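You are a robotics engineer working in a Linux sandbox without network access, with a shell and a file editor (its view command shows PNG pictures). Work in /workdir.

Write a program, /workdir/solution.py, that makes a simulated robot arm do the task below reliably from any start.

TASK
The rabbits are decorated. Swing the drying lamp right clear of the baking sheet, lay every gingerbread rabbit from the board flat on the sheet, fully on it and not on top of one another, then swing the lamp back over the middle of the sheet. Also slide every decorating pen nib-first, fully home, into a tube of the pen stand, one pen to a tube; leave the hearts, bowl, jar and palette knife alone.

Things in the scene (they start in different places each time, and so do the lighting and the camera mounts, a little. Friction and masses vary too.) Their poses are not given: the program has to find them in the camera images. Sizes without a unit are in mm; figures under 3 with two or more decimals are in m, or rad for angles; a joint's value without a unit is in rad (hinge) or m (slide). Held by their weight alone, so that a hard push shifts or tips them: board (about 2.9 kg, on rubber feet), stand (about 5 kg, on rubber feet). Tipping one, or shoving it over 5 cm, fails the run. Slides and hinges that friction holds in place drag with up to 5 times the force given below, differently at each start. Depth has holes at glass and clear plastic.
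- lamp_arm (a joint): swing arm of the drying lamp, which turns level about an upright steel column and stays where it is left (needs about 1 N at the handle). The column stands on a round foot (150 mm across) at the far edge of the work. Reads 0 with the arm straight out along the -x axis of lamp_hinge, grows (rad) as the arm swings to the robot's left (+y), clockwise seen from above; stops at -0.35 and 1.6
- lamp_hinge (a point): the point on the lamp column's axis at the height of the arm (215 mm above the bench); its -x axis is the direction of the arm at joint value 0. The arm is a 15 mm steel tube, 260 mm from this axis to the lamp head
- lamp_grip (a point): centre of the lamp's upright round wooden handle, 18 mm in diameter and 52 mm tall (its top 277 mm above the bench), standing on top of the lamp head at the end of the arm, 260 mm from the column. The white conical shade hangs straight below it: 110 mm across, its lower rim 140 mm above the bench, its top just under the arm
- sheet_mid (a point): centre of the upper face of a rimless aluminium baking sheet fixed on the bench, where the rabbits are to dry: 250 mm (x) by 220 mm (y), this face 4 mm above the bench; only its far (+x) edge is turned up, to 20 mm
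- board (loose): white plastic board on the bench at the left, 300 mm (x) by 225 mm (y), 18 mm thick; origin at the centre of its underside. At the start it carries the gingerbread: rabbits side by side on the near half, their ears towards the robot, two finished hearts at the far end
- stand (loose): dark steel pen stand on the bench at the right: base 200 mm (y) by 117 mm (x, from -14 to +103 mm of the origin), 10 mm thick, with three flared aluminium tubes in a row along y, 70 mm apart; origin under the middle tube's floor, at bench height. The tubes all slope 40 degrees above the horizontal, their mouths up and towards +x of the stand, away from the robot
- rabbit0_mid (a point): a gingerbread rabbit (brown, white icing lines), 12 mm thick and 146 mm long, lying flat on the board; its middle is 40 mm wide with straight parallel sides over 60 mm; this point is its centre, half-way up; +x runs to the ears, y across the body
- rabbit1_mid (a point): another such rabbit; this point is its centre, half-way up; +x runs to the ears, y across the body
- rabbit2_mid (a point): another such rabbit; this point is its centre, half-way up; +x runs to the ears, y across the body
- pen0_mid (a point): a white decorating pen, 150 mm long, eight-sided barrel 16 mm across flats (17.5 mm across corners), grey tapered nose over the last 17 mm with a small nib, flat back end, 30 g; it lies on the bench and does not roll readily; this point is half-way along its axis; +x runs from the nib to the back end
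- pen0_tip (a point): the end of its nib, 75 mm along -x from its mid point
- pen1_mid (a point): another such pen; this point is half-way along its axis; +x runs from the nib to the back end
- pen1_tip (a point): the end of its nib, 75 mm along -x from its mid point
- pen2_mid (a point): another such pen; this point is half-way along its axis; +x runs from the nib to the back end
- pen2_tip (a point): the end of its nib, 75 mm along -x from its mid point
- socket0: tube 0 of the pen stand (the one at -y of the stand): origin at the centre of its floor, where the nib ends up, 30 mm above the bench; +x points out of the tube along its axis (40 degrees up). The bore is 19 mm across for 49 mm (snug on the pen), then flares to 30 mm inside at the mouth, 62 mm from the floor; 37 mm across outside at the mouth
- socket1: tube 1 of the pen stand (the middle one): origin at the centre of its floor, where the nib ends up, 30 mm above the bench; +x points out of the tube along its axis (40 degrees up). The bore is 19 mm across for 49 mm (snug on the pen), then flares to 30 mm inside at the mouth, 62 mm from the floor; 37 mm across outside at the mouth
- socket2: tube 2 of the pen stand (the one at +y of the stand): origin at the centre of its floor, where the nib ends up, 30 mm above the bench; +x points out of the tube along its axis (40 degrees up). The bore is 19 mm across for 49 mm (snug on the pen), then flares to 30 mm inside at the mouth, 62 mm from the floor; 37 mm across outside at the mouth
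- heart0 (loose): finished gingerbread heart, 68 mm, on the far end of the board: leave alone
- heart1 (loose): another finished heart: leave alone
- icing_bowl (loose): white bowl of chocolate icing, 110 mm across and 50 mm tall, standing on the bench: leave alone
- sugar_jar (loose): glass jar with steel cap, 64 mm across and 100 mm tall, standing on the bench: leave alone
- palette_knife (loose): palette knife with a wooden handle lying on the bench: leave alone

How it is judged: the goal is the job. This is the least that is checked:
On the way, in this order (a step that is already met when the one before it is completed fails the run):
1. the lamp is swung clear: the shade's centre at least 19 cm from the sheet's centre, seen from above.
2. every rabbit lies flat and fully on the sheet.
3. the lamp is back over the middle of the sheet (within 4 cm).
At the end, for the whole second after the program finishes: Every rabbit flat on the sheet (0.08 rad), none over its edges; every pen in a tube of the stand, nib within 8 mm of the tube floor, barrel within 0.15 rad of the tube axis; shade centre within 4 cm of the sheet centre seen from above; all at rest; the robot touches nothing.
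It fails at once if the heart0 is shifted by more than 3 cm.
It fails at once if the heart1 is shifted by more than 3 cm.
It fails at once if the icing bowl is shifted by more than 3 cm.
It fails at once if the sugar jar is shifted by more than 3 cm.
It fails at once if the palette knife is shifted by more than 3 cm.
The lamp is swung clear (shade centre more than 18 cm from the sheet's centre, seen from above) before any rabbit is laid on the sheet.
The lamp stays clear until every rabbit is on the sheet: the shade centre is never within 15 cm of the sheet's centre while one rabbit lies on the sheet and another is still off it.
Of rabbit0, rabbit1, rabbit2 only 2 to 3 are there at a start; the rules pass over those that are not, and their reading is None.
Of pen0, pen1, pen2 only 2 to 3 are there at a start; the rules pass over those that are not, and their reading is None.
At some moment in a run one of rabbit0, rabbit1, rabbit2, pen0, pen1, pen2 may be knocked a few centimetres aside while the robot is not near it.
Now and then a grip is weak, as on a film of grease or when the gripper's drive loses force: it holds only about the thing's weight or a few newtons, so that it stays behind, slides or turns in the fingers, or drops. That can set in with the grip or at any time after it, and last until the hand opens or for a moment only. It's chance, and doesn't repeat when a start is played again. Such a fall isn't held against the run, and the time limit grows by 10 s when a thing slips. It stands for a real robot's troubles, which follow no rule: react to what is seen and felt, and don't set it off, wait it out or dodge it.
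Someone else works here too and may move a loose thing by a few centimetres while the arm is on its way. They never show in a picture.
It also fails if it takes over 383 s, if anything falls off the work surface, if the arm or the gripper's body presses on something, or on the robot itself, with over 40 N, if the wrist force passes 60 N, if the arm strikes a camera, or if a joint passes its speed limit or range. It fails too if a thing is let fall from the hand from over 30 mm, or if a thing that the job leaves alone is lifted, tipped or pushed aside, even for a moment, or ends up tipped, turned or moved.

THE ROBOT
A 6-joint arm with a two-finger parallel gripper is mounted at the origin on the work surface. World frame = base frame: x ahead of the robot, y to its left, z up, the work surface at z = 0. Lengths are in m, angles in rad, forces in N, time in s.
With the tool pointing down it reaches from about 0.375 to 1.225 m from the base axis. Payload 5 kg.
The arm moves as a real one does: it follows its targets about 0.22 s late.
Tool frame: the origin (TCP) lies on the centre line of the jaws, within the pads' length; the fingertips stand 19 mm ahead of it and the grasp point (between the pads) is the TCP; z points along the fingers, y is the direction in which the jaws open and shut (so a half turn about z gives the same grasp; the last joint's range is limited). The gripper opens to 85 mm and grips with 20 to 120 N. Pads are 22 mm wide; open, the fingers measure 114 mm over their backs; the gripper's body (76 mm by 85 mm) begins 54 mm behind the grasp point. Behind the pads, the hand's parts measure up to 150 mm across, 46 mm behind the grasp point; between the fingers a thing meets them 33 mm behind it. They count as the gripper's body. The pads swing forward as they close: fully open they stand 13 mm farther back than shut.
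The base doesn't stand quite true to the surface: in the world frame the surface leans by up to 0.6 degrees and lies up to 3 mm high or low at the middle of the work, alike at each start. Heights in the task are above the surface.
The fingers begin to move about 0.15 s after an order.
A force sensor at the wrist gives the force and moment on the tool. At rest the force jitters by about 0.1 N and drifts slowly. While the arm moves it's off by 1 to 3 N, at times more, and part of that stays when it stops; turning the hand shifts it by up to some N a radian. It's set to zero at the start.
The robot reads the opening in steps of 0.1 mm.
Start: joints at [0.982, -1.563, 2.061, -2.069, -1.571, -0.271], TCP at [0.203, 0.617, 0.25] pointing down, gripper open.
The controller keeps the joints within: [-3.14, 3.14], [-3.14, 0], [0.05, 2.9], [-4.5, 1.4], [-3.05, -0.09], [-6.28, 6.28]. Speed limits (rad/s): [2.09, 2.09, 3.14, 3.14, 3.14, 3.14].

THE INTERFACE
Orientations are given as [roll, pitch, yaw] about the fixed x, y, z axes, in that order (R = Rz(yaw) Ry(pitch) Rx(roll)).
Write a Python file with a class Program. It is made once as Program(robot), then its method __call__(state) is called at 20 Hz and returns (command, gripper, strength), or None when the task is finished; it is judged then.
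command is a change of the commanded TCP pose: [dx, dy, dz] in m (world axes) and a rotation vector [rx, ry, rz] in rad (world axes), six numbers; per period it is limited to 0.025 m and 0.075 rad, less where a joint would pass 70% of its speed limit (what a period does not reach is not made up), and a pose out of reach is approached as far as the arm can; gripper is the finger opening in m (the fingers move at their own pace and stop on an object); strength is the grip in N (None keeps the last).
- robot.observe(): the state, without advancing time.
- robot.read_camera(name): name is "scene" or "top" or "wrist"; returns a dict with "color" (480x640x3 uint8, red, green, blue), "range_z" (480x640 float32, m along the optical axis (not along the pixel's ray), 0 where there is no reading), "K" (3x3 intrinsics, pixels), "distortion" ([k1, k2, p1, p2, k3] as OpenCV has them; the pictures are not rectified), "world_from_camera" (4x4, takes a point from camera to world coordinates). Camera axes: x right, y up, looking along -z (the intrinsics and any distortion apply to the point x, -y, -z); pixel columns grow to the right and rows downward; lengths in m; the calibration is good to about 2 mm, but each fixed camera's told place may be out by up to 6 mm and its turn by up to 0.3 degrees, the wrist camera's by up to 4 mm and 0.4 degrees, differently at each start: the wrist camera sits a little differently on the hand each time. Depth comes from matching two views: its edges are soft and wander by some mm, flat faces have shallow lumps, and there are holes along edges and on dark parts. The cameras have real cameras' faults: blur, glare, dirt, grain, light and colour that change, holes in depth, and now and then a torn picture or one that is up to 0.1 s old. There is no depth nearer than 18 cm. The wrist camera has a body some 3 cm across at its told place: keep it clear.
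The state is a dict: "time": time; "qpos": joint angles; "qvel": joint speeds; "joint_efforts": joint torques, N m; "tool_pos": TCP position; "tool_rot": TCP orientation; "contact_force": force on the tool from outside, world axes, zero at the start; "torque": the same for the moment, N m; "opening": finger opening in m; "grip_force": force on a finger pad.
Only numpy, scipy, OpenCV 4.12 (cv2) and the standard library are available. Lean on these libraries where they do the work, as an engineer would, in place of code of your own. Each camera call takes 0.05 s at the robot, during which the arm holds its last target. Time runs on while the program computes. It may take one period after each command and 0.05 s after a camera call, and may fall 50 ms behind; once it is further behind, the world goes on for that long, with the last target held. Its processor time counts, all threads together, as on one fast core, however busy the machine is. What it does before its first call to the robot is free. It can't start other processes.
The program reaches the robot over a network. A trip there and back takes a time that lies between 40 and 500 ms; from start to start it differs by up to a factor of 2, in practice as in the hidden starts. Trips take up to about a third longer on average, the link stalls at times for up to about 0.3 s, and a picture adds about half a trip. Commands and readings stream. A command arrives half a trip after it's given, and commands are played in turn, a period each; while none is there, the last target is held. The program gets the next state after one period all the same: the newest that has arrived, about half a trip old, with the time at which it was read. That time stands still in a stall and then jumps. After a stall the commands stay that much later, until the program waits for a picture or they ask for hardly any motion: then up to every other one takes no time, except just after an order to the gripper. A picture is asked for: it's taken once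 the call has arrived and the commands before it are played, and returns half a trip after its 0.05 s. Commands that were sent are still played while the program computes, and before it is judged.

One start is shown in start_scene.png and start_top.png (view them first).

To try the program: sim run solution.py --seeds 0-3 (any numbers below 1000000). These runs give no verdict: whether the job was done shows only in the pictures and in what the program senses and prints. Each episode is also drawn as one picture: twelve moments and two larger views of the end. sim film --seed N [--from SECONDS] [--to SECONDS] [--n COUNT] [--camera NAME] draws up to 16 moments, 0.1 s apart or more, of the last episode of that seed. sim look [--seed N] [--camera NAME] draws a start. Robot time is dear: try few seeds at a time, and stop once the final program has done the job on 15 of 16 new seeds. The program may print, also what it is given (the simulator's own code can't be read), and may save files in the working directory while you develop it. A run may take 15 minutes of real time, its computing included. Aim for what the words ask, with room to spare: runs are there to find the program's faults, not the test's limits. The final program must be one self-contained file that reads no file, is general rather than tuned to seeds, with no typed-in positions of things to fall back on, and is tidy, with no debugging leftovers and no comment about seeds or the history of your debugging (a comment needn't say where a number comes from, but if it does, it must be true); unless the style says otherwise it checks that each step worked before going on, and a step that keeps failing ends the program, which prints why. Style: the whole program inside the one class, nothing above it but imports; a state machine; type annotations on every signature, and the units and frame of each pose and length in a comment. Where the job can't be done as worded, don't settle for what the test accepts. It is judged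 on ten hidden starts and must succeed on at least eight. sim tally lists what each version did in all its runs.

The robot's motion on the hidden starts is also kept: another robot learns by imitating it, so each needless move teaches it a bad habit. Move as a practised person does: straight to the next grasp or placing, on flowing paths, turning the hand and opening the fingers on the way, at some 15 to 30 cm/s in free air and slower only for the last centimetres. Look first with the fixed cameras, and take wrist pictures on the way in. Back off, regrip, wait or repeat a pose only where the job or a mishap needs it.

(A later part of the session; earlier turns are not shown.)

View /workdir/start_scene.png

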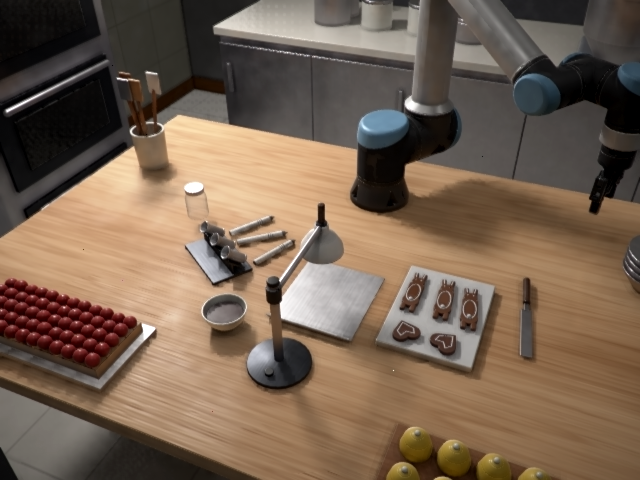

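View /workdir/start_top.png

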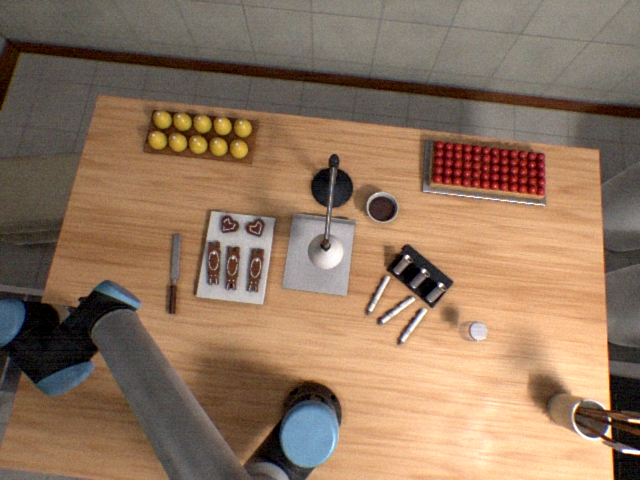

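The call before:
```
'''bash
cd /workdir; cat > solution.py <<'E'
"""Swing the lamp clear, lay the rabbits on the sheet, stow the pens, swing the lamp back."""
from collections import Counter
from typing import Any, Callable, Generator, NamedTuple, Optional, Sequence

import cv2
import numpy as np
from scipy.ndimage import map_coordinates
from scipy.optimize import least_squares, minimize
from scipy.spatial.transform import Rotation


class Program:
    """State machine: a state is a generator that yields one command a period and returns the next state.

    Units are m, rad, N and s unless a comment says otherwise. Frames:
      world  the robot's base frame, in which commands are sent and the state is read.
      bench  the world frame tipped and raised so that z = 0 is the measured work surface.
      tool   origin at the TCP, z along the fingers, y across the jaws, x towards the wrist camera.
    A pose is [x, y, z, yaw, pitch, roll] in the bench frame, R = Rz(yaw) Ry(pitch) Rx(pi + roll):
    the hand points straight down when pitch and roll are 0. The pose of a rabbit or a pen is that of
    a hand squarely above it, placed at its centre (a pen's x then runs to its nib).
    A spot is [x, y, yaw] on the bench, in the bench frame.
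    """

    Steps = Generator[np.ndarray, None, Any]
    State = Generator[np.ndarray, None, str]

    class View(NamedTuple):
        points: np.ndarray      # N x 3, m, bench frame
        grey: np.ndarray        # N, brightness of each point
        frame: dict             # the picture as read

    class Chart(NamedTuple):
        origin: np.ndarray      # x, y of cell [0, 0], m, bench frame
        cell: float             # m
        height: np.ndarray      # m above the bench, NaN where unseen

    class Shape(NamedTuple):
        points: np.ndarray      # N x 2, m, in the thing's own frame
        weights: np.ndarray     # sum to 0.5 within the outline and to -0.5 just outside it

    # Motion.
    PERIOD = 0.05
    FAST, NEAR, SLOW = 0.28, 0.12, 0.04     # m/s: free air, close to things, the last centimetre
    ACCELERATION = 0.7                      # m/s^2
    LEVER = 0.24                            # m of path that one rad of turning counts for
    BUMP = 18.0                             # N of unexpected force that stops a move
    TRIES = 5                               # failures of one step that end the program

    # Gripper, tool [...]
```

    def _handle_pose(self, angle: float, z: float) -> np.ndarray:
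        """The hand over the handle, its jaws across the lamp's arm so that they push it round."""
        return np.r_[self.hinge + self.LAMP_ARM * self._heading(angle), z, angle, 0.0, 0.0]

    # ------------------------------------------------------------------ states: the rabbits

    def _pick_rabbit(self) -> State:
        """Take the waiting rabbit nearest to the sheet that has room for the fingers."""
        waiting = self._waiting_rabbits()
        if not waiting and len(self.rabbits) >= self.rabbit_count:
            return "pick pen"
        self.opening = self.RABBIT_WIDTH + 0.012
        yield from self._travel(self._look_pose(waiting[0]) if waiting else self._search_pose(), self.FAST)
        view = yield from self._look()
        self.rabbits, seen = self._see_rabbits(view, self._chart(view.points, self.pose, 0.27, 0.002), self.rabbits)
        self.rabbit_count = max(self.rabbit_count, len(seen))
        ready = [r for r in self._waiting_rabbits() if any(r is s for s in seen)]
        if not ready:
            lost = self._waiting_rabbits() or len(self.rabbits) < self.rabbit_count
            return self._retry("a rabbit is not where it was expected", "pick rabbit") if lost else "pick pen"
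        for rabbit in ready:
            plan = self._plan_grasp(view, rabbit, self.RABBIT_WIDTH, self.RABBIT_THICKNESS,
                                    (0.0, 0.008, -0.008, 0.016, -0.016))
            if plan:
                break
        else:
            yield from self._drag_free(view, ready[0], self.RABBIT_WIDTH, self.RABBIT_THICKNESS)
            return self._retry("no room for the fingers beside a rabbit", "pick rabbit")
        self.rabbits = [r for r in self.rabbits if r is not rabbit]
        if (yield from self._take(rabbit, *plan, self.RABBIT_WIDTH, self._glance_at_sheet)):
            return "lay rabbit"
        self.rabbits.append(rabbit)
        return self._retry("missed a rabbit", "pick rabbit")

    def _lay_rabbit(self) -> State:
        """Carry the rabbit to a free place on the sheet; without one, put it back."""
        width = self.RABBIT_WIDTH
        lift = self._shifted(self.pose, [0, 0, -max(self.CARRY_Z - self.pose[2], 0.04)])
        legs = [(lift, self.FAST)]
        if self.sheet_changed:
            look = self._shifted(self._look_pose(self._slot(0.0)), [0, 0.05, -0.02])
            if not (yield from self._move(legs + [(look, self.FAST)], width=width)):
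                return (yield from self._lost_rabbit())
            view = yield from self._look()
            self.rabbits = self._see_rabbits(view, self._chart(view.points, self.sheet, 0.2, 0.002), self.rabbits)[0]
            legs = []
        slot = self._free_slot()
        goal = self.picked if slot is None else slot
        place = self._shifted(goal, -self.hold - [0, 0, 0.0008])
        legs += [(self._at_height(place, self.CARRY_Z), self.FAST),
                 (self._shifted(place, [0, 0, -0.008]), self.NEAR), (place, 0.03)]
        if not (yield from self._move(legs, width=width, blend=0.035)):
            return (yield from self._lost_rabbit())
        yield from self._wait(0.1)
        yield from self._release(width + 0.009)
        self.rabbits.append(goal)
        return "pick rabbit" if slot is not None else self._retry("no free place on the sheet", "pick rabbit")

    def _lost_rabbit(self) -> State:
        """After a carry was cut short: note where to look for the rabbit."""
        why = "a rabbit slipped from the fingers"
        if self._holding(self.RABBIT_WIDTH):
            why = "a rabbit touched down early"
            if self.pose[2] > self.CARRY_Z - 0.02:
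                self.sheet_changed = True
                return self._retry(why, "lay rabbit")
            yield from self._release(self.RABBIT_WIDTH + 0.009)
        self.rabbits.append(np.r_[self._measured_position()[:2], 0.03, self.pose[3], 0.5, 0.0])
        return self._retry(why, "pick rabbit")

    def _check_sheet(self) -> State:
        """Make sure of the rabbits before the lamp goes back."""
        self._glance_at_sheet()
        if self.sheet_changed:
            yield from self._travel(self._at_height(self._slot(0.0), self.SEARCH_Z), self.FAST)
            view = yield from self._look()
            self.rabbits = self._see_rabbits(view, self._chart(view.points, self.sheet, 0.27, 0.002), self.rabbits)[0]
        if self._waiting_rabbits() or len(self.rabbits) < self.rabbit_count:
            return self._retry("a rabbit is not properly on the sheet", "pick rabbit")
        return "swing back"

    def _glance_at_sheet(self) -> None:
        """Ask the top camera whether the laid rabbits still lie where they were left."""
        laid = [r for r in self.rabbits if self._on_sheet(r)]
        self.sheet_changed = False
        if laid:
            view = self._top_view()
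            seen = self._see_rabbits(view, self._chart(view.points, self.sheet, 0.2, 0.004), [])[0]
            self.sheet_changed = not all(any(self._same_place(r, s) for s in seen) for r in laid)

    def _same_place(self, first: np.ndarray, second: np.ndarray) -> bool:
        along, across = self._local(second[None, :2], first[[0, 1, 3]])[0]
        return abs(along) < 0.02 and abs(across) < 0.008 and abs(np.sin(first[3] - second[3])) < 0.12

    def _waiting_rabbits(self) -> list[np.ndarray]:
        """Rabbits still to be moved, nearest the sheet first; laid ones too if they leave no free place."""
        waiting = [r for r in self.rabbits if not self._on_sheet(r)]
        if waiting and self._free_slot(waiting) is None:
            slots = self._slots()
            return [max((r for r in self.rabbits if self._on_sheet(r)),
                        key=lambda r: min(self._gap(r, s) for s in slots) + abs(np.sin(r[3] - self.sheet[2])) / 15)]
        return sorted(waiting, key=lambda r: self._gap(r, self.sheet))

    def _on_sheet(self, rabbit: np.ndarray) -> bool:
        """Flat on the sheet itself, with a margin to its edges."""
        outline = self._local(self._footprint(self.rabbit_shape, rabbit[[0, 1, 3]]), self.sheet)
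        return bool(np.all(np.abs(outline) < self.SHEET_HALF - 0.005) and np.all(np.abs(rabbit[4:]) < 0.06)
                    and rabbit[2] < self.SHEET_TOP + self.RABBIT_THICKNESS / 2 + 0.004)

    def _slot(self, across: float) -> np.ndarray:
        """Pose of a rabbit laid lengthwise on the sheet, across m to the left of its centre."""
        centre = self.sheet[:2] + across * self._heading(self.sheet[2] + np.pi / 2)
        return np.r_[centre, self.SHEET_TOP + self.RABBIT_THICKNESS / 2, self.sheet[2] + np.pi, 0.0, 0.0]

    def _slots(self) -> list[np.ndarray]:
        """Places on the sheet, farthest from the board first so that no rabbit is carried over another."""
        rows = (-1.0, 0.0, 1.0) if self.rabbit_count > 2 else (-0.65, 0.65)
        return [self._slot(row * self.SLOT_PITCH) for row in rows]

    def _free_slot(self, ignored: Sequence[np.ndarray] = ()) -> Optional[np.ndarray]:
        """The first place with room for a rabbit and for the fingers that lay it."""
        taken = [self._footprint(self.rabbit_shape, r[[0, 1, 3]]) for r in self.rabbits
                 if not any(r is other for other in ignored)]
        for slot in self._slots():
            along, across = np.abs(self._local(np.vstack(taken + [np.zeros((0, 2))]), slot[[0, 1, 3]])).T
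            if not np.any((along < 0.078) & (across < 0.025) | (along < 0.03) & (across < 0.040)):
                return slot
        return None

    # ------------------------------------------------------------------ states: the pens

    def _pick_pen(self) -> State:
        """Take the loose pen farthest to the left that has room for the fingers."""
        if not self.pens and self.tubes:
            return "check pens" if not self.failures["a pen is missing"] % 2 else (yield from self._search_pens())
        if not self.pens:
            return (yield from self._search_pens())
        self.opening = self.PEN_WIDTH + 0.018
        yield from self._travel(self._look_pose(self._leftmost(self.pens)[0]), self.FAST)
        view = yield from self._look()
        self.pens, seen = self._see_pens(view, self._chart(view.points, self.pose, 0.22, 0.002), self.pens)
        self.pen_count = max(self.pen_count, min(len(seen) + len(self.tubes), 3))
        if not seen:
            return self._retry("a pen is not where it was expected", "pick pen")
        usual = self.PEN_LENGTH / 2 - self.PEN_HOLD
        for pen in self._leftmost(seen):
            plan = self._plan_grasp(view, pen, self.PEN_WIDTH, self.PEN_WIDTH,
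                                    [usual - 0.01 * i for i in range(5)])
            if plan:
                break
        else:
            yield from self._drag_free(view, self._leftmost(seen)[0], self.PEN_WIDTH, self.PEN_WIDTH)
            return self._retry("no room for the fingers beside a pen", "pick pen")
        if not (yield from self._take(pen, *plan, self.PEN_WIDTH, None)):
            return self._retry("missed a pen", "pick pen")
        self.pens = [p for p in self.pens if p is not pen]
        return "insert pen"

    def _search_pens(self) -> State:
        yield from self._travel(self._search_pose(), self.FAST)
        view = yield from self._look()
        self._locate_stand(view, self._chart(view.points, self.stand, 0.2, 0.003), self.stand[2])
        self.pens = self._see_pens(view, self._chart(view.points, self.pose, 0.32, 0.002), [])[0]
        return "pick pen" if self.pens else self._retry("a pen is missing", "pick pen")

    def _insert_pen(self) -> State:
        """Look at the stand and the held pen on the way, then slide the pen down a free tube."""
        width = self.PEN_WIDTH
        tube = max(t for t in (-1, 0, 1) if t not in self.tubes)
        look = self._stand_pose(0.0, tube * self.TUBE_PITCH, 0.165, 0.25)
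        lift = self._shifted(self.pose, [0, 0, -max(0.12 - self.pose[2], 0.03)])
        if not (yield from self._move([(lift, self.FAST), (look, self.FAST)], width=width, blend=0.06)):
            return (yield from self._lost_pen())
        yield from self._wait(0.15)
        view = yield from self._look()
        if not self._locate_stand(view, self._chart(view.points, self.stand, 0.2, 0.003), self.stand[2]):
            return self._retry("the wrist camera does not show the stand", "insert pen")
        nib = self.hold + [self.PEN_LENGTH / 2, 0, 0]
        self._held_pen(view.frame, nib)
        legs = [(self._pen_pose(tube, nib, 0.092, 0.022), self.FAST), (self._pen_pose(tube, nib, 0.078), self.NEAR),
                (self._pen_pose(tube, nib, 0.055), 0.08), (self._pen_pose(tube, nib, 0.006), 0.05),
                (self._pen_pose(tube, nib, 0.0005), 0.012)]
        if not (yield from self._move(legs, width=width, blend=0.012, bump=25.0)):
            return (yield from self._lost_pen())
        yield from self._wait(0.1)
        yield from self._release(width + 0.016)
        self.tubes[tube] = 0.0
        return "pick pen"

    def _held_pen(self, frame: dict, nib: np.ndarray) -> None:
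        pass

    def _lost_pen(self) -> State:
        yield from self._wait(0.5)
        return "gave up (lost pen)"

    def _check_pens(self) -> State:
        """Look down on the stand: every pen must be in a tube and fully home."""
        yield from self._travel(self._stand_pose(0.10, 0.0, 0.25, 0.0), self.FAST)
        view = yield from self._look()
        if not self._locate_stand(view, self._chart(view.points, self.stand, 0.2, 0.003), self.stand[2]):
            return self._retry("the wrist camera does not show the stand", "check pens")
        self.tubes = self._see_tubes(view)
        if any(short > 0.004 for short in self.tubes.values()):
            return self._retry("a pen is not fully home", "seat pen")
        if len(self.tubes) < self.pen_count:
            return self._retry("a pen is missing", "pick pen")
        return "check sheet"

    def _seat_pen(self) -> State:
        """Take hold of the pen that stands out farthest and slide it home."""
        tube = max(self.tubes, key=self.tubes.get)
        nib = np.array([0.10, 0.0, 0.010])
        grasp = self._pen_pose(tube, nib, self.tubes[tube])
        self.opening = self.PEN_WIDTH + 0.018
        legs = [(self._shifted(grasp, [0, 0, -0.07]), self.FAST), (self._shifted(grasp, [0, 0, -0.015]), self.NEAR),
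                (grasp, self.SLOW)]
        if (yield from self._move(legs)) and (yield from self._grip(self.PEN_WIDTH)):
            yield from self._move([(self._pen_pose(tube, nib, 0.0005), 0.015)], width=self.PEN_WIDTH, bump=25.0)
            yield from self._wait(0.1)
        yield from self._release(self.PEN_WIDTH + 0.016)
        return "check pens"

    def _leftmost(self, pens: list[np.ndarray]) -> list[np.ndarray]:
        return sorted(pens, key=lambda p: -self._local(p[None, :2], self.stand)[0, 1])

    def _stand_pose(self, x: float, y: float, z: float, pitch: float) -> np.ndarray:
        """The pose at x, y, z of the stand's frame, the tool's x towards the tubes' floors."""
        yaw = self.stand[2]
        return np.r_[self.stand[:2] + x * self._heading(yaw) + y * self._heading(yaw + np.pi / 2), z,
                     yaw + np.pi, pitch, 0.0]

    def _pen_pose(self, tube: int, nib: np.ndarray, out: float, above: float = 0.0) -> np.ndarray:
        """The pose that holds the nib (tool frame) out m from a tube's floor and above m over its axis."""
        floor = self._stand_pose(0.0, tube * self.TUBE_PITCH, self.TUBE_FLOOR_Z, self.TUBE_SLOPE)
        return self._shifted(floor, -nib - [out, 0.0, above])

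    # ------------------------------------------------------------------ grasping

    def _look_pose(self, thing: np.ndarray) -> np.ndarray:
        return np.r_[thing[:2], max(self.LOOK_Z, thing[2] + 0.095), thing[3], 0.0, 0.0]

    def _search_pose(self) -> np.ndarray:
        return np.r_[self.pose[:2], self.SEARCH_Z, self.pose[3], 0.0, 0.0]

    @staticmethod
    def _reach(opening: float) -> float:
        """How far the fingertips stand ahead of the TCP: the pads swing on 57 mm links."""
        return float(np.sqrt(0.057 ** 2 - (opening / 2 - 0.006) ** 2)) - 0.0374

    def _plan_grasp(self, view: View, thing: np.ndarray, width: float, thickness: float,
                    offsets: Sequence[float]) -> Optional[tuple[np.ndarray, float]]:
        """Grasp pose and opening at the first offset along the thing that has room for the fingers."""
        tips = thickness / 2 - self.TIP_GAP
        plans = []
        for offset in offsets:
            room = min(self._room(view, thing, width, offset, tips))
            opening = min(2 * (room - self.FINGER_THICKNESS - 0.001), self.opening)
            if opening >= width + 0.004:
                plans.append((self._shifted(thing, [offset, 0.0, tips - self._reach(width)]), opening))
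                if opening >= width + 0.009:
                    break
        return max(plans, key=lambda plan: plan[1], default=None)

    def _room(self, view: View, thing: np.ndarray, width: float, offset: float, tips: float) -> list[float]:
        """Free distance to -y and +y from the thing's axis, for fingertips at z = tips in its frame."""
        near = view.points[np.linalg.norm(view.points[:, :2] - thing[:2], axis=1) < 0.13]
        x, y, z = ((near - thing[:3]) @ self._rotation(thing)).T
        blocking = (np.abs(x - offset) < self.PAD_HALF_WIDTH + 0.002) & (z < tips + 0.0005)
        sides = [np.sort(side * y[blocking & (side * y > width / 2 + 0.004)]) for side in (-1, 1)]
        return [side[12] if len(side) > 12 else np.inf for side in sides]

    def _take(self, thing: np.ndarray, grasp: np.ndarray, opening: float, width: float,
              meanwhile: Optional[Callable[[], None]]) -> Steps:
        """Go down to the grasp pose and close on the thing; True if it is in the hand."""
        self.opening = opening
        legs = [(self._shifted(grasp, [0, 0, -0.055]), self.FAST), (self._shifted(grasp, [0, 0, -0.012]), self.NEAR),
                (grasp, self.SLOW)]
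        if (yield from self._move(legs, blend=0.025)) and (yield from self._grip(width, meanwhile)):
            self.picked, self.hold = thing, (thing[:3] - grasp[:3]) @ self._rotation(grasp)
            return True
        yield from self._release(opening)
        return False

    def _drag_free(self, view: View, thing: np.ndarray, width: float, thickness: float) -> Steps:
        yield from self._wait(0.1)

    def _grip(self, width: float, meanwhile: Optional[Callable[[], None]] = None) -> Steps:
        """Close the fingers; True if they stop on something of the given width."""
        yield from self._wait(0.05)
        self.opening = 0.0
        yield from self._wait(0.05)
        if meanwhile:
            meanwhile()
        start, history = self.now["time"], []
        while self.now["time"] < start + 2.5:
            yield from self._wait(self.PERIOD)
            if not history or self.now["time"] > history[-1][0]:
                history.append((self.now["time"], self.now["opening"]))
            still = len(history) > 2 and abs(history[-3][1] - history[-1][1]) < 0.0004
            if still and (self.now["grip_force"] > 5.0 or self.now["opening"] < width + 0.002):
                break
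        return abs(self.now["opening"] - width) < 0.004

    def _release(self, opening: float) -> Steps:
        """Open the fingers and wait until they are seen to let go."""
        enough = min(self.now["opening"] + 0.003, opening - 0.002)
        self.opening, start = opening, self.now["time"]
        while self.now["opening"] < enough and self.now["time"] < start + 2.5:
            yield from self._wait(self.PERIOD)

    def _holding(self, width: float) -> bool:
        return self.now["opening"] > width - 0.006

    # ------------------------------------------------------------------ motion

    def _travel(self, goal: np.ndarray, speed: float) -> Steps:
        """Draw the fingers back from what they were at, then go to the goal in free air."""
        legs = []
        lamp = self._gap(self.pose, self.handle) < 0.03 and self.pose[2] > 0.2
        if lamp and self._gap(self.pose, goal) > 0.03:
            clear = self._at_height(self.pose, self.OVER_HANDLE_Z + 0.01)
            legs = [clear, self._between(clear, goal, min(0.1 / self._gap(clear, goal), 0.5), clear[2])]
        elif self.pose[2] < self.LOOK_Z - 0.01 or self.pose[4] > 0.5:
            legs = [self._shifted(self.pose, [0, 0, -max(0.06, 0.1 - self.pose[2])])]
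        return (yield from self._move([(pose, speed) for pose in legs + [goal]], blend=0.04))

    def _move(self, legs: list[tuple[np.ndarray, float]], width: Optional[float] = None,
              blend: float = 0.1, bump: float = BUMP) -> Steps:
        """Flow through (pose, speed) legs. False on a bump, or if the held thing of this width is lost."""
        force = self.now["contact_force"].copy()
        trail = []
        for pose in self._trajectory(legs, blend):
            trail.append(self.pose)
            yield self._command(pose)
            if width is not None and not self._holding(width):
                return False
            if np.linalg.norm(self.now["contact_force"] - force) > bump:
                yield from self._back_off(trail)
                return False
        return True

    def _back_off(self, trail: list[np.ndarray]) -> Steps:
        """Retrace the commanded poses to just before the one at which the bump was felt."""
        felt = int(np.argmin(np.linalg.norm(np.array(trail)[:, :3] - self._measured_position(), axis=1)))
        for pose in trail[max(felt - 2, 0):][::-1]:
            yield self._command(pose)
        yield from self._wait(0.5)

    def _trajectory(self, legs: list[tuple[np.ndarray, float]], blend: float) -> np.ndarray:
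        """One pose a period along the legs, corners rounded over up to blend m, from rest to rest."""
        scale = np.r_[np.ones(3), np.full(3, self.LEVER)]
        corners, limits = [self.pose * scale], []
        for pose, speed in legs:
            if np.linalg.norm(pose * scale - corners[-1]) > 2e-4:
                corners.append(pose * scale)
                limits.append(speed)
        if not limits:
            return np.zeros((0, 6))
        edges = np.diff(corners, axis=0)
        lengths = np.linalg.norm(edges, axis=1)
        edges /= lengths[:, None]
        rounding = np.r_[0.0, np.minimum(blend, 0.49 * np.minimum(lengths[:-1], lengths[1:])), 0.0]
        path, caps = [corners[0][None]], [[0.0]]
        for i, corner in enumerate(corners[1:]):
            begin, end = corners[i] + edges[i] * rounding[i], corner - edges[i] * rounding[i + 1]
            count = int(np.linalg.norm(end - begin) / 0.001) + 2
            path.append(np.linspace(begin, end, count + 1)[1:])
            caps.append(np.full(count, limits[i]))
            if i + 1 < len(edges):
                t = np.linspace(0.0, 1.0, 21)[1:, None]
                path.append(corner + rounding[i + 1] * (t ** 2 * edges[i + 1] - (1 - t) ** 2 * edges[i]))
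                bend = np.linalg.norm(edges[i + 1] - edges[i]) + 1e-9
                caps.append(np.minimum(np.linspace(limits[i], limits[i + 1], 20),
                                       np.sqrt(2.5 * self.ACCELERATION * rounding[i + 1] / bend)))
        path, squared = np.vstack(path), np.concatenate(caps) ** 2
        squared[-1] = 0.0
        distance = np.r_[0.0, np.cumsum(np.linalg.norm(np.diff(path, axis=0), axis=1))]
        gain = 2 * self.ACCELERATION * distance
        squared = np.minimum.accumulate(squared - gain) + gain
        squared = np.minimum.accumulate((squared + gain)[::-1])[::-1] - gain
        speed = np.sqrt(np.maximum(squared, 0.0))
        time = np.r_[0.0, np.cumsum(2 * np.diff(distance) / (speed[1:] + speed[:-1]))]
        ticks = np.linspace(0.0, time[-1], int(time[-1] / self.PERIOD) + 2)[1:]
        return np.column_stack([np.interp(ticks, time, column) for column in path.T]) / scale

    def _command(self, pose: np.ndarray) -> np.ndarray:
        """The change of the commanded pose, world axes, that makes it this bench pose."""
        target = self.world_from_bench @ self._transform(self._rotation(pose), pose[:3])
        turn = Rotation.from_matrix(target[:3, :3] @ self.sent[:3, :3].T).as_rotvec()
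        command = np.r_[target[:3, 3] - self.sent[:3, 3], turn]
        self.pose, self.sent = pose, target
        return command

    def _wait(self, seconds: float) -> Steps:
        for _ in range(round(seconds / self.PERIOD)):
            yield np.zeros(6)

    # ------------------------------------------------------------------ geometry

    def _tool_frame(self) -> np.ndarray:
        """The measured tool frame in the world frame."""
        return self._transform(Rotation.from_euler("xyz", self.now["tool_rot"]).as_matrix(), self.now["tool_pos"])

    def _measured_position(self) -> np.ndarray:
        """The measured TCP, bench frame."""
        return self._apply(np.linalg.inv(self.world_from_bench), self.now["tool_pos"])

    @staticmethod
    def _transform(rotation: np.ndarray, position: np.ndarray) -> np.ndarray:
        return np.vstack([np.column_stack([rotation, position]), [0.0, 0.0, 0.0, 1.0]])

    @staticmethod
    def _apply(transform: np.ndarray, points: np.ndarray) -> np.ndarray:
        return points @ transform[:3, :3].T + transform[:3, 3]

    @staticmethod
    def _rotation(pose: np.ndarray) -> np.ndarray:
        return Rotation.from_euler("xyz", [np.pi + pose[5], pose[4], pose[3]]).as_matrix()

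    def _shifted(self, pose: np.ndarray, offset: Sequence[float]) -> np.ndarray:
        """The pose moved by an offset in its own tool frame."""
        return np.r_[pose[:3] + self._rotation(pose) @ offset, pose[3:]]

    @staticmethod
    def _at_height(pose: np.ndarray, z: float) -> np.ndarray:
        return np.r_[pose[:2], z, pose[3:]]

    def _between(self, start: np.ndarray, goal: np.ndarray, share: float, z: float) -> np.ndarray:
        return self._at_height(start + share * (goal - start), z)

    @staticmethod
    def _heading(yaw: float) -> np.ndarray:
        return np.array([np.cos(yaw), np.sin(yaw)])

    @staticmethod
    def _gap(first: np.ndarray, second: np.ndarray) -> float:
        """Distance between two poses, spots or points, seen from above."""
        return float(np.linalg.norm(first[:2] - second[:2]))

    @staticmethod
    def _local(points: np.ndarray, spot: np.ndarray) -> np.ndarray:
        """x, y of bench points in a spot's own frame."""
        cos, sin = np.cos(spot[2]), np.sin(spot[2])
        return (points[:, :2] - spot[:2]) @ np.array([[cos, -sin], [sin, cos]])

    @staticmethod
    def _placed(points: np.ndarray, spot: np.ndarray) -> np.ndarray:
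        """x, y in the bench frame of points given in a spot's own frame."""
        cos, sin = np.cos(spot[2]), np.sin(spot[2])
        return points @ np.array([[cos, sin], [-sin, cos]]) + spot[:2]

    def _footprint(self, shape: Shape, spot: np.ndarray) -> np.ndarray:
        return self._placed(shape.points[shape.weights > 0], spot)

    @staticmethod
    def _fit_plane(points: np.ndarray, bands: Sequence[float]) -> tuple[np.ndarray, np.ndarray]:
        """a, b, c of z = a x + b y + c, and which points lie on it, narrowing through the bands (m)."""
        design = np.column_stack([points[:, :2], np.ones(len(points))])
        plane = np.array([0.0, 0.0, np.median(points[:, 2])])
        for band in bands:
            inliers = np.abs(design @ plane - points[:, 2]) < band
            plane = np.linalg.lstsq(design[inliers], points[inliers, 2], rcond=None)[0]
        return plane, inliers

    # ------------------------------------------------------------------ cameras

    def _cloud(self, name: str, frame: dict, step: int) -> tuple[np.ndarray, np.ndarray]:
        """Camera-frame points and brightness of every step-th pixel that has depth."""
        if name not in self.rays:
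            x, y = cv2.initInverseRectificationMap(frame["K"], frame["distortion"], None, np.eye(3),
                                                   frame["range_z"].shape[::-1], cv2.CV_32FC1)
            self.rays[name] = np.dstack([x, -y, -np.ones_like(x)])
        depth = frame["range_z"][::step, ::step]
        valid = depth > 0
        return (self.rays[name][::step, ::step][valid] * depth[valid, None],
                frame["color"][::step, ::step, 1][valid])

    def _bench_plane(self, points: np.ndarray, within: float) -> tuple[np.ndarray, np.ndarray]:
        """The work surface's plane and a sample of its points, from among those within m of z = 0."""
        low = points[np.abs(points[:, 2]) < within]
        low = low[::len(low) // 3000 + 1]
        plane, inliers = self._fit_plane(low, within * np.array([0.6, 0.4, 0.25, 0.2, 0.2]))
        return plane, low[inliers]

    def _top_view(self) -> View:
        """The top camera's points, with heights taken from the bench as that camera sees it."""
        frame = self.robot.read_camera("top")
        points, grey = self._cloud("top", frame, 1)
        points = self._apply(frame["world_from_camera"], points)
        work = (np.hypot(points[:, 0], points[:, 1]) < 1.2) & (points[:, 0] > 0.1) & (np.abs(points[:, 1]) < 0.7)
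        points, grey = points[work], grey[work]
        plane = self._bench_plane(points, 0.025)[0]
        points[:, 2] -= points[:, :2] @ plane[:2] + plane[2]
        points[:, :2] += self.top_shift
        return self.View(points, grey, frame)

    def _wrist_view(self, frame: dict) -> View:
        points, grey = self._cloud("wrist", frame, 2)
        bench_from_camera = np.linalg.inv(self.world_from_bench) @ frame["world_from_camera"] @ self.camera_fix
        return self.View(self._apply(bench_from_camera, points), grey, frame)

    def _look(self) -> Steps:
        """A wrist view, taken again if the bench is out of place in it, as in a late picture."""
        yield from self._wait(0.1)
        view = self._wrist_view(self.robot.read_camera("wrist"))
        return view

    def _project(self, frame: dict, points: np.ndarray, fix: np.ndarray) -> np.ndarray:
        """Wrist camera pixels of points in the tool frame."""
        local = self._apply(np.linalg.inv(self.tool_from_camera @ fix), points) * [1, -1, -1]
        return cv2.projectPoints(local, np.zeros(3), np.zeros(3), frame["K"], frame["distortion"])[0][:, 0]

    def _calibrate(self, frames: list[dict]) -> bool:
        """Solve for the wrist camera's true mounting and for the bench plane.

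        The open fingertips in the first picture fix the camera's place on the hand; the bench,
        seen in pictures with the hand turned differently, fixes its tilt.
        """
        def fix_of(x: np.ndarray) -> np.ndarray:
            return self._transform(Rotation.from_rotvec(x[3:6]).as_matrix(), x[:3])

        # Rows of: a point on a pad's outline, the edge's direction, the way out of the pad (tool frame).
        half, rows = self.now["opening"] / 2, []
        for side in (-1, 1):
            rows += [(x, side * half, 0.0046, 1, 0, 0, 0, -side, 0) for x in np.linspace(-0.006, 0.006, 8)]
            rows += [(-0.0100, side * half, z, 0, 0, 1, 0, -side, 0) for z in np.linspace(-0.017, -0.002, 8)]
            rows += [(0.0110, side * (half + y), 0.0016, 0, 1, 0, 1, 0, 0) for y in np.linspace(0.0015, 0.005, 8)]
        model, along, outward = np.split(np.array(rows), 3, axis=1)
        first = frames[0]
        hole = (first["range_z"] == 0).astype(np.float32)
        green = cv2.GaussianBlur(first["color"][..., 1].astype(np.float32), (0, 0), 0.8)
        benches = []
        for frame in frames:
            told = frame["world_from_camera"]
            seen = self._bench_plane(self._apply(told, self._cloud("wrist", frame, 4)[0]), 0.012)[1]
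            benches.append((told, self._apply(np.linalg.inv(told), seen[::len(seen) // 200 + 1])))

        def residuals(x: np.ndarray) -> np.ndarray:
            fix = fix_of(x)
            clouds = np.vstack([self._apply(told @ fix, points) for told, points in benches])
            return np.r_[np.sum((self._project(first, model, fix) - edge) * normal, axis=1),
                         (clouds[:, 2] - clouds[:, :2] @ x[6:8] - x[8]) / 0.001, x[3:6] / 0.005]

        x = np.zeros(9)
        for fine in (False, False, True):
            pixels = self._project(first, model, fix_of(x))
            normal = (self._project(first, model + 0.001 * along, fix_of(x)) - pixels)[:, ::-1] * [1, -1]
            out = self._project(first, model + 0.001 * outward, fix_of(x)) - pixels
            normal *= (np.sign(np.sum(normal * out, axis=1)) / np.linalg.norm(normal, axis=1))[:, None]
            steps = np.linspace(-5, 5, 41) if fine else np.linspace(-20, 20, 41)        # pixels
            lines = (pixels[:, None] + steps[:, None] * normal[:, None]).transpose(2, 0, 1)[::-1]
            if fine:        # where the dark pad gives way to the bench
                rise = np.gradient(map_coordinates(green, lines, order=1), axis=1)
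                rise = np.clip(rise - 0.5 * rise.max(axis=1, keepdims=True), 1e-6, None)
                offset = rise @ steps / rise.sum(axis=1)
            else:           # the pads are too near to have depth
                offset = map_coordinates(hole, lines, order=1).sum(axis=1) - 21.5
            edge = pixels + offset[:, None] * normal
            fit = least_squares(residuals, x, loss="soft_l1", x_scale=0.001, max_nfev=6)
            x = fit.x
        if np.median(np.abs(fit.fun[:len(model)])) > 1.0 or np.abs(x[:3]).max() > 0.008:
            return False
        self.camera_fix = fix_of(x)
        self.world_from_bench = self._transform(Rotation.from_rotvec([x[7], -x[6], 0.0]).as_matrix(), [0, 0, x[8]])
        self.pose = np.r_[self._apply(np.linalg.inv(self.world_from_bench), self.sent[:3, 3]), self.pose[3:]]
        return True

    # ------------------------------------------------------------------ finding things

    def _shape(self, half_outline: list[tuple[float, float]], rim: float, spacing: int) -> Shape:
        """Sample points within an outline and over a rim outside it; the arguments are in mm."""
        half = np.array(half_outline, dtype=float)
        outline = np.vstack([half, half[::-1] * [1, -1]]).astype(np.float32)
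        reach = (np.abs(outline).max(axis=0) + rim) // spacing + 1
        grid = spacing * (np.mgrid[-reach[0]:reach[0], -reach[1]:reach[1]].reshape(2, -1).T + 0.5)
        depth = np.array([cv2.pointPolygonTest(outline, (x, y), True) for x, y in grid])
        inside, outside = (depth > 0) & (depth < 3 * rim), (depth <= 0) & (depth > -rim)
        weights = 0.5 * inside / inside.sum() - 0.5 * outside / outside.sum()
        return self.Shape(grid[inside | outside] / 1000, weights[inside | outside])

    def _chart(self, points: np.ndarray, centre: np.ndarray, half: Any, cell: float) -> Chart:
        """Heights seen from above, over half m (one figure, or x and y) each way from the centre."""
        origin = centre[:2] - half
        size = np.ceil(2 * np.ones(2) * half / cell).astype(int)
        index = np.round((points[:, :2] - origin) / cell).astype(int)
        keep = np.all((index >= 0) & (index < size), axis=1) & (points[:, 2] > -0.02) & (points[:, 2] < 0.3)
        flat = np.ravel_multi_index(index[keep].T, size)
        total, count = (cv2.GaussianBlur(np.bincount(flat, weights, size.prod()).reshape(size).astype(np.float32),
                                         (3, 3), 0.6) for weights in (points[keep, 2], None))
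        return self.Chart(origin, cell, np.where(count > 0.15, total / np.maximum(count, 0.15), np.nan))

    @staticmethod
    def _evidence(height: np.ndarray, level: float, softness: float) -> np.ndarray:
        """+1 where a height is above the level, -1 where it is below, 0 where unseen."""
        return np.nan_to_num(np.clip((height - level) / softness, -1, 1)).astype(np.float32)

    def _sample(self, chart: Chart, image: np.ndarray, points: np.ndarray) -> np.ndarray:
        cells = ((points - chart.origin) / chart.cell).astype(np.float32)
        return cv2.remap(image, cells[None, :, ::-1].copy(), None, cv2.INTER_LINEAR)[0]

    def _match(self, chart: Chart, evidence: np.ndarray, shape: Shape, yaws: np.ndarray,
               least: float, most: int) -> list[np.ndarray]:
        """Up to most spots, best first, where the shape fits the evidence with a score (-1 to 1) over least."""
        shrink = max(round(0.004 / chart.cell), 1)
        coarse = cv2.blur(evidence, (shrink, shrink), anchor=(0, 0))[::shrink, ::shrink]
        cell = chart.cell * shrink
        reach = int(np.linalg.norm(shape.points, axis=1).max() / cell) + 1
        size = 2 * reach + 1
        scores = []
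        for yaw in yaws:
            index = np.round(self._placed(shape.points, np.array([0, 0, yaw])) / cell).astype(int) + reach
            kernel = np.bincount(index[:, 0] * size + index[:, 1], shape.weights, size * size).reshape(size, size)
            scores.append(cv2.filter2D(coarse, -1, kernel.astype(np.float32), borderType=cv2.BORDER_CONSTANT))
        best, turn = np.max(scores, axis=0), np.argmax(scores, axis=0)
        places = chart.origin + cell * np.indices(best.shape).reshape(2, -1).T
        best, turn = best.ravel(), turn.ravel()
        size_xy = np.abs(shape.points[shape.weights > 0]).max(axis=0)
        spots = []
        while len(spots) < most and best.max() > 0.75 * least:
            peak = best.argmax()
            start = np.r_[places[peak], yaws[turn[peak]]]
            fit = minimize(lambda s: -self._sample(chart, evidence, self._placed(shape.points, s)) @ shape.weights,
                           start, method="Nelder-Mead",
                           options={"initial_simplex": start + np.vstack([np.zeros(3), np.diag([0.003, 0.003, 0.04])]),
                                    "xatol": 5e-4, "fatol": 1e-3, "maxfev": 80})
            if -fit.fun < least:
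                break
            spots.append(fit.x)
            self.score = getattr(self, 'score', []) + [round(-fit.fun, 2)]
            best[np.all(np.abs(self._local(places, fit.x)) < 1.5 * size_xy, axis=1)] = -1
            best[peak] = -1
        return spots

    def _locate_lamp(self, view: View, chart: Chart) -> bool:
        """The shade gives the handle's place and the arm's direction gives the hinge."""
        shade = self._match(chart, self._evidence(chart.height, 0.1, 0.03), self.shade_shape, np.zeros(1), 0.5, 1)
        if not shade:
            return False
        points, centre = view.points, shade[0][:2]
        flank = points[(np.linalg.norm(points[:, :2] - centre, axis=1) < 0.062)
                       & (points[:, 2] > 0.155) & (points[:, 2] < 0.195)]
        if len(flank) < 40:
            return False

        def off_flank(x: np.ndarray) -> np.ndarray:     # the radius is a parabola in height
            return np.linalg.norm(flank[:, :2] - x[:2], axis=1) - np.polyval(x[2:], (flank[:, 2] - 0.175) / 0.02)
        centre = least_squares(off_flank, np.r_[centre, 0, -0.01, 0.045], loss="cauchy", f_scale=0.002).x[:2]
        offsets = points[(points[:, 2] > 0.213) & (points[:, 2] < 0.232), :2] - centre
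        offsets = offsets[np.abs(np.linalg.norm(offsets, axis=1) - 0.16) < 0.07]
        if len(offsets) < 20:
            return False
        direction = np.median(offsets / np.linalg.norm(offsets, axis=1)[:, None], axis=0)
        direction = offsets[np.abs(offsets @ [-direction[1], direction[0]]) < 0.012].mean(axis=0)
        self.handle, self.hinge = centre, centre + self.LAMP_ARM * direction / np.linalg.norm(direction)
        return True

    def _locate_sheet(self, chart: Chart) -> bool:
        """The sheet is the low step of its size under the lamp, its +x towards the lamp's column."""
        height = np.where(chart.height < 0.03, chart.height, np.nan)
        sheet = self._match(chart, self._evidence(height, self.SHEET_TOP / 2, 0.0015), self.sheet_shape,
                            np.arange(-0.4, 0.41, 0.05), 0.4, 1)
        if not sheet or abs(self._gap(sheet[0], self.hinge) - self.LAMP_ARM) > 0.04:
            return False
        self.sheet = sheet[0]
        return True

    def _tube_coordinates(self, points: np.ndarray, stand: np.ndarray) -> tuple[np.ndarray, ...]:
        """For bench points: the nearest tube, and m out along, to the side of and above its axis."""
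        x, y = self._local(points, stand).T
        z = points[:, 2] - self.TUBE_FLOOR_Z
        tube = np.clip(np.round(y / self.TUBE_PITCH), -1, 1)
        cos, sin = self._heading(self.TUBE_SLOPE)
        return tube, x * cos + z * sin, y - tube * self.TUBE_PITCH, z * cos - x * sin

    def _locate_stand(self, view: View, chart: Chart, yaw: Optional[float]) -> bool:
        """Match the raised row of tubes, then fit the tubes' and the ramp's surfaces to the points."""
        yaws = np.arange(-1.6, 1.6, 0.16) if yaw is None else yaw + np.arange(-0.48, 0.5, 0.12)
        height = np.where(chart.height < 0.1, chart.height, np.nan)
        found = self._match(chart, self._evidence(height, 0.022, 0.008), self.ramp_shape, yaws, 0.4, 1)
        if not found:
            return False
        stand = found[0]
        if self._heading(stand[2]) @ stand[:2] < 0:     # the mouths face away from the robot
            stand = np.r_[self._placed(np.array([0.052, 0.0]), stand), stand[2] - np.pi * np.sign(stand[2])]
        near = view.points[(np.linalg.norm(view.points[:, :2] - stand[:2], axis=1) < 0.13)
                           & (view.points[:, 2] > 0.018)]
        near = near[::len(near) // 4000 + 1]

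        def off_surface(spot: np.ndarray) -> np.ndarray:
            side, above = self._tube_coordinates(chosen, spot)[2:]
            return np.where(on_tube, np.hypot(side, above) - self.TUBE_RADIUS, above + self.RAMP_DROP)

        for band in (0.012, 0.006, 0.003):
            tube, out, side, above = self._tube_coordinates(near, stand)
            tubes = (np.abs(np.hypot(side, above) - self.TUBE_RADIUS) < band) & (above > 0.005)
            ramp = (np.abs(above + self.RAMP_DROP) < band) & (np.abs(side) > 0.02)
            use = (tubes | ramp) & (out > 0.004) & (out < 0.044)
            chosen, on_tube = near[use], tubes[use]
            if on_tube.sum() < 20:
                return False
            stand = least_squares(off_surface, stand, loss="soft_l1", f_scale=band / 4, x_scale=[1, 1, 15]).x
        self.stand = stand
        return True

    def _see_tubes(self, view: View) -> dict[int, float]:
        """The tubes that hold a pen, and how far each pen is short of home."""
        tube, out, side, above = self._tube_coordinates(view.points, self.stand)
        barrel = (np.abs(side) < 0.005) & (above > 0.003) & (above < 0.016) & (out > self.TUBE_LENGTH + 0.008)
        filled = {}
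        for index in (-1, 0, 1):
            along = np.sort(out[barrel & (tube == index) & (out < 0.23)])
            if len(along) > 60:
                filled[index] = float(along[-4] - self.PEN_LENGTH)
        return filled

    def _track(self, chart: Chart, evidence: np.ndarray, shape: Shape, known: list[np.ndarray],
               seen: list[np.ndarray]) -> list[np.ndarray]:
        """The poses just seen, and those known before whose places this view does not show to be empty."""
        kept = []
        for pose in known:
            points = self._footprint(shape, pose[[0, 1, 3]])
            values = self._sample(chart, evidence, points)
            for other in seen:
                size = np.abs(shape.points).max(axis=0)
                values[np.all(np.abs(self._local(points, other[[0, 1, 3]])) < size, axis=1)] = -1
            if values.mean() > -0.3:
                kept.append(pose)
        return seen + kept

    def _see_rabbits(self, view: View, chart: Chart,
                     known: list[np.ndarray]) -> tuple[list[np.ndarray], list[np.ndarray]]:
        """Poses of all rabbits, and of those in this view: narrow things raised over what is round them."""
        window = np.ones((int(0.09 / chart.cell) | 1,) * 2, np.uint8)
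        support = cv2.morphologyEx(cv2.blur(np.nan_to_num(chart.height, nan=0.05), (3, 3)), cv2.MORPH_OPEN, window)
        evidence = self._evidence(np.where(chart.height < 0.06, chart.height - support, np.nan), 0.0075, 0.003)
        seen = []
        for spot in self._match(chart, evidence, self.rabbit_shape, np.arange(0, np.pi, 0.15), 0.5, 4):
            values = self._sample(chart, evidence, self._footprint(self.rabbit_shape, spot))
            spot[2] = np.pi + (spot[2] + np.pi / 2) % np.pi - np.pi / 2
            local = np.column_stack([self._local(view.points, spot), view.points[:, 2]])
            face = local[(np.abs(local[:, 0]) < 0.05) & (np.abs(local[:, 1]) < 0.014)]
            if np.mean(values < -0.3) > 0.12 or len(face) < 60 or self._gap(spot, self.stand) < 0.08:
                continue
            along, across, top = self._fit_plane(face, (0.02, 0.005, 0.003))[0]
            pitch = -np.arctan(along)
            tilt = np.array([pitch, np.arctan(across * np.cos(pitch))])
            tilt *= np.abs(tilt).max() > 0.04
            seen.append(self._shifted(np.r_[spot[:2], top, spot[2], tilt], [0, 0, self.RABBIT_THICKNESS / 2]))
        return self._track(chart, evidence, self.rabbit_shape, known, seen), seen

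    def _see_pens(self, view: View, chart: Chart,
                  known: list[np.ndarray]) -> tuple[list[np.ndarray], list[np.ndarray]]:
        """Poses of all loose pens, and of those in this view."""
        coarse = chart.cell > 0.003
        margin = 0.010 if coarse else 0.004
        points = view.points.copy()
        tube, out, side, above = self._tube_coordinates(points, self.stand)
        x, y = self._local(points, self.stand).T
        radius = np.hypot(side, above)
        stand = ((np.abs(y) < 0.1 + margin) & (np.abs(x - 0.0445) < 0.0585 + margin)
                 & ((points[:, 2] < 0.01 + margin) | (above < margin - self.RAMP_DROP) & (out < 0.055))
                 | (out > -0.01) & (out < self.TUBE_LENGTH + margin)
                 & (radius < margin + np.interp(out, [0.049, self.TUBE_LENGTH], [self.TUBE_RADIUS, 0.0185]))
                 | np.isin(tube, list(self.tubes)) & (out > 0) & (radius < 0.016))
        points[stand, 2] = 0.0
        chart = self._chart(points, chart.origin + chart.cell * np.array(chart.height.shape) / 2,
                            chart.cell * np.array(chart.height.shape) / 2, chart.cell)
        evidence = self._evidence(np.where(chart.height < 0.14, chart.height, np.nan),
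                                  0.006 if coarse else 0.010, 0.003)
        seen = []
        for spot in self._match(chart, evidence, self.pen_shape, np.arange(0, np.pi, 0.09), 0.5, 4):
            values = self._sample(chart, evidence, self._footprint(self.pen_shape, spot))
            along, across = self._local(points, spot).T
            crest = (np.abs(across) < 0.004) & (np.abs(along) < 0.075) & (points[:, 2] > 0.005)
            if np.mean(values < -0.3) > 0.2 or crest.sum() < 20 or self._gap(spot, self.hinge) < 0.22:
                continue
            barrel = crest & (np.abs(along) < 0.055)
            slope, _, top = self._fit_plane(np.column_stack([along, 0 * across, points[:, 2]])[barrel],
                                            (0.06, 0.006, 0.003))[0]
            half = self.PEN_LENGTH / 2 / np.hypot(1.0, slope)

            def nose(end: int) -> float:        # how much darker this end is than the barrel next to it
                tip, inner = (view.grey[crest & (np.abs(half - end * along - at) < 0.005)] for at in (0.010, 0.026))
                return float(1 - np.median(tip) / max(np.median(inner), 1)) if len(tip) and len(inner) else 0.2
            if coarse:      # too few pixels to tell the ends apart
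                end = 1 if self._heading(spot[2]) @ self._heading(self.stand[2]) < 0 else -1
            else:
                end = 1 if nose(1) > nose(-1) else -1
            self.score += [('nose', round(nose(end), 2), round(nose(-end), 2))]
            yaw = (spot[2] + (end < 0) * np.pi + 1.3) % (2 * np.pi) - 1.3     # within the last joint's range
            pitch = -np.arctan(end * slope) * (abs(slope) > 0.04 and not coarse)
            seen.append(self._shifted(np.r_[spot[:2], top, yaw, pitch, 0.0], [0, 0, self.PEN_WIDTH / 2]))
        return self._track(chart, evidence, self.pen_shape, known, seen), seen
E
cat > dev/t1.py <<'E'
import sys,time;sys.path.insert(0,'/workdir')
from u import *
from solution import Program
cv2.setNumThreads(1)
np.set_printoptions(suppress=True,precision=3,linewidth=200)
class R:
    def read_camera(s,n): return s.f
for k in range(10):
  d=pickle.load(open(f'data/cap_{k}.pkl','rb'))
  for j in(0,1):
    r=R();p=Program(r);r.f=d['top'][j];t=time.process_time();p.score=[]
    v=p._top_view();ch=p._chart(v.points,np.array([.6,0]),(.45,.65),.004)
    a=p._locate_lamp(v,ch);b=p._locate_stand(v,ch,None);s0=p.score;p.score=[]
    rb=p._see_rabbits(v,ch,[])[0];s1=p.score;p.score=[]
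    pe=p._see_pens(v,p._chart(v.points,p.stand,.32,.004),[])[0]
    print(k,a,b,p.handle,p.hinge,p.stand,np.array(s0),len(rb),np.array(s1),len(pe),np.array([x for x in p.score if type(x)!=tuple]),round(time.process_time()-t,2))
    if j==0:print('    ',np.array(rb)[:,:4].ravel(),np.array(pe)[:,:4].ravel())
E
OMP_NUM_THREADS=1 OPENBLAS_NUM_THREADS=1 python3 dev/t1.py
```

```text
0 True True [0.51  0.082] [0.764 0.023] [ 0.458 -0.287 -0.647] [0.69 0.58] 2 [0.71 0.65 0.66] 2 [0.66 0.63] 0.46
     [0.484 0.263 0.024 3.296 0.481 0.4   0.023 3.023] [ 0.324 -0.301  0.007  2.621  0.369 -0.239  0.006  2.429]
0 True True [0.51  0.084] [0.763 0.022] [ 0.459 -0.286 -0.643] [0.7  0.58] 3 [0.74 0.71 0.66] 2 [0.68 0.65] 0.43
1 True True [0.497 0.004] [0.753 0.044] [ 0.441 -0.293 -0.668] [0.71 0.58] 2 [0.72 0.69] 3 [0.7  0.68 0.68] 0.41
     [0.423 0.334 0.022 2.991 0.439 0.265 0.023 3.204] [ 0.312 -0.295  0.006  2.592  0.401 -0.176  0.005  2.332  0.359 -0.239  0.006  2.622]
1 True True [0.497 0.005] [0.754 0.044] [0.916 0.351 1.552] [0.74 0.58] 3 [0.67 0.66 0.58] 1 [0.57 0.51] 0.39
2 True True [0.492 0.053] [0.75  0.024] [0.924 0.345 1.568] [0.72 0.62] 3 [0.69 0.66 0.67 0.54] 0 [] 0.4
Traceback (most recent call last):
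  File "/workdir/dev/t1.py", line 17, in <module>
    if j==0:print('    ',np.array(rb)[:,:4].ravel(),np.array(pe)[:,:4].ravel())
                                                    ~~~~~~~~~~~~^^^^^^
IndexError: too many indices for array: array is 1-dimensional, but 2 were indexed
```

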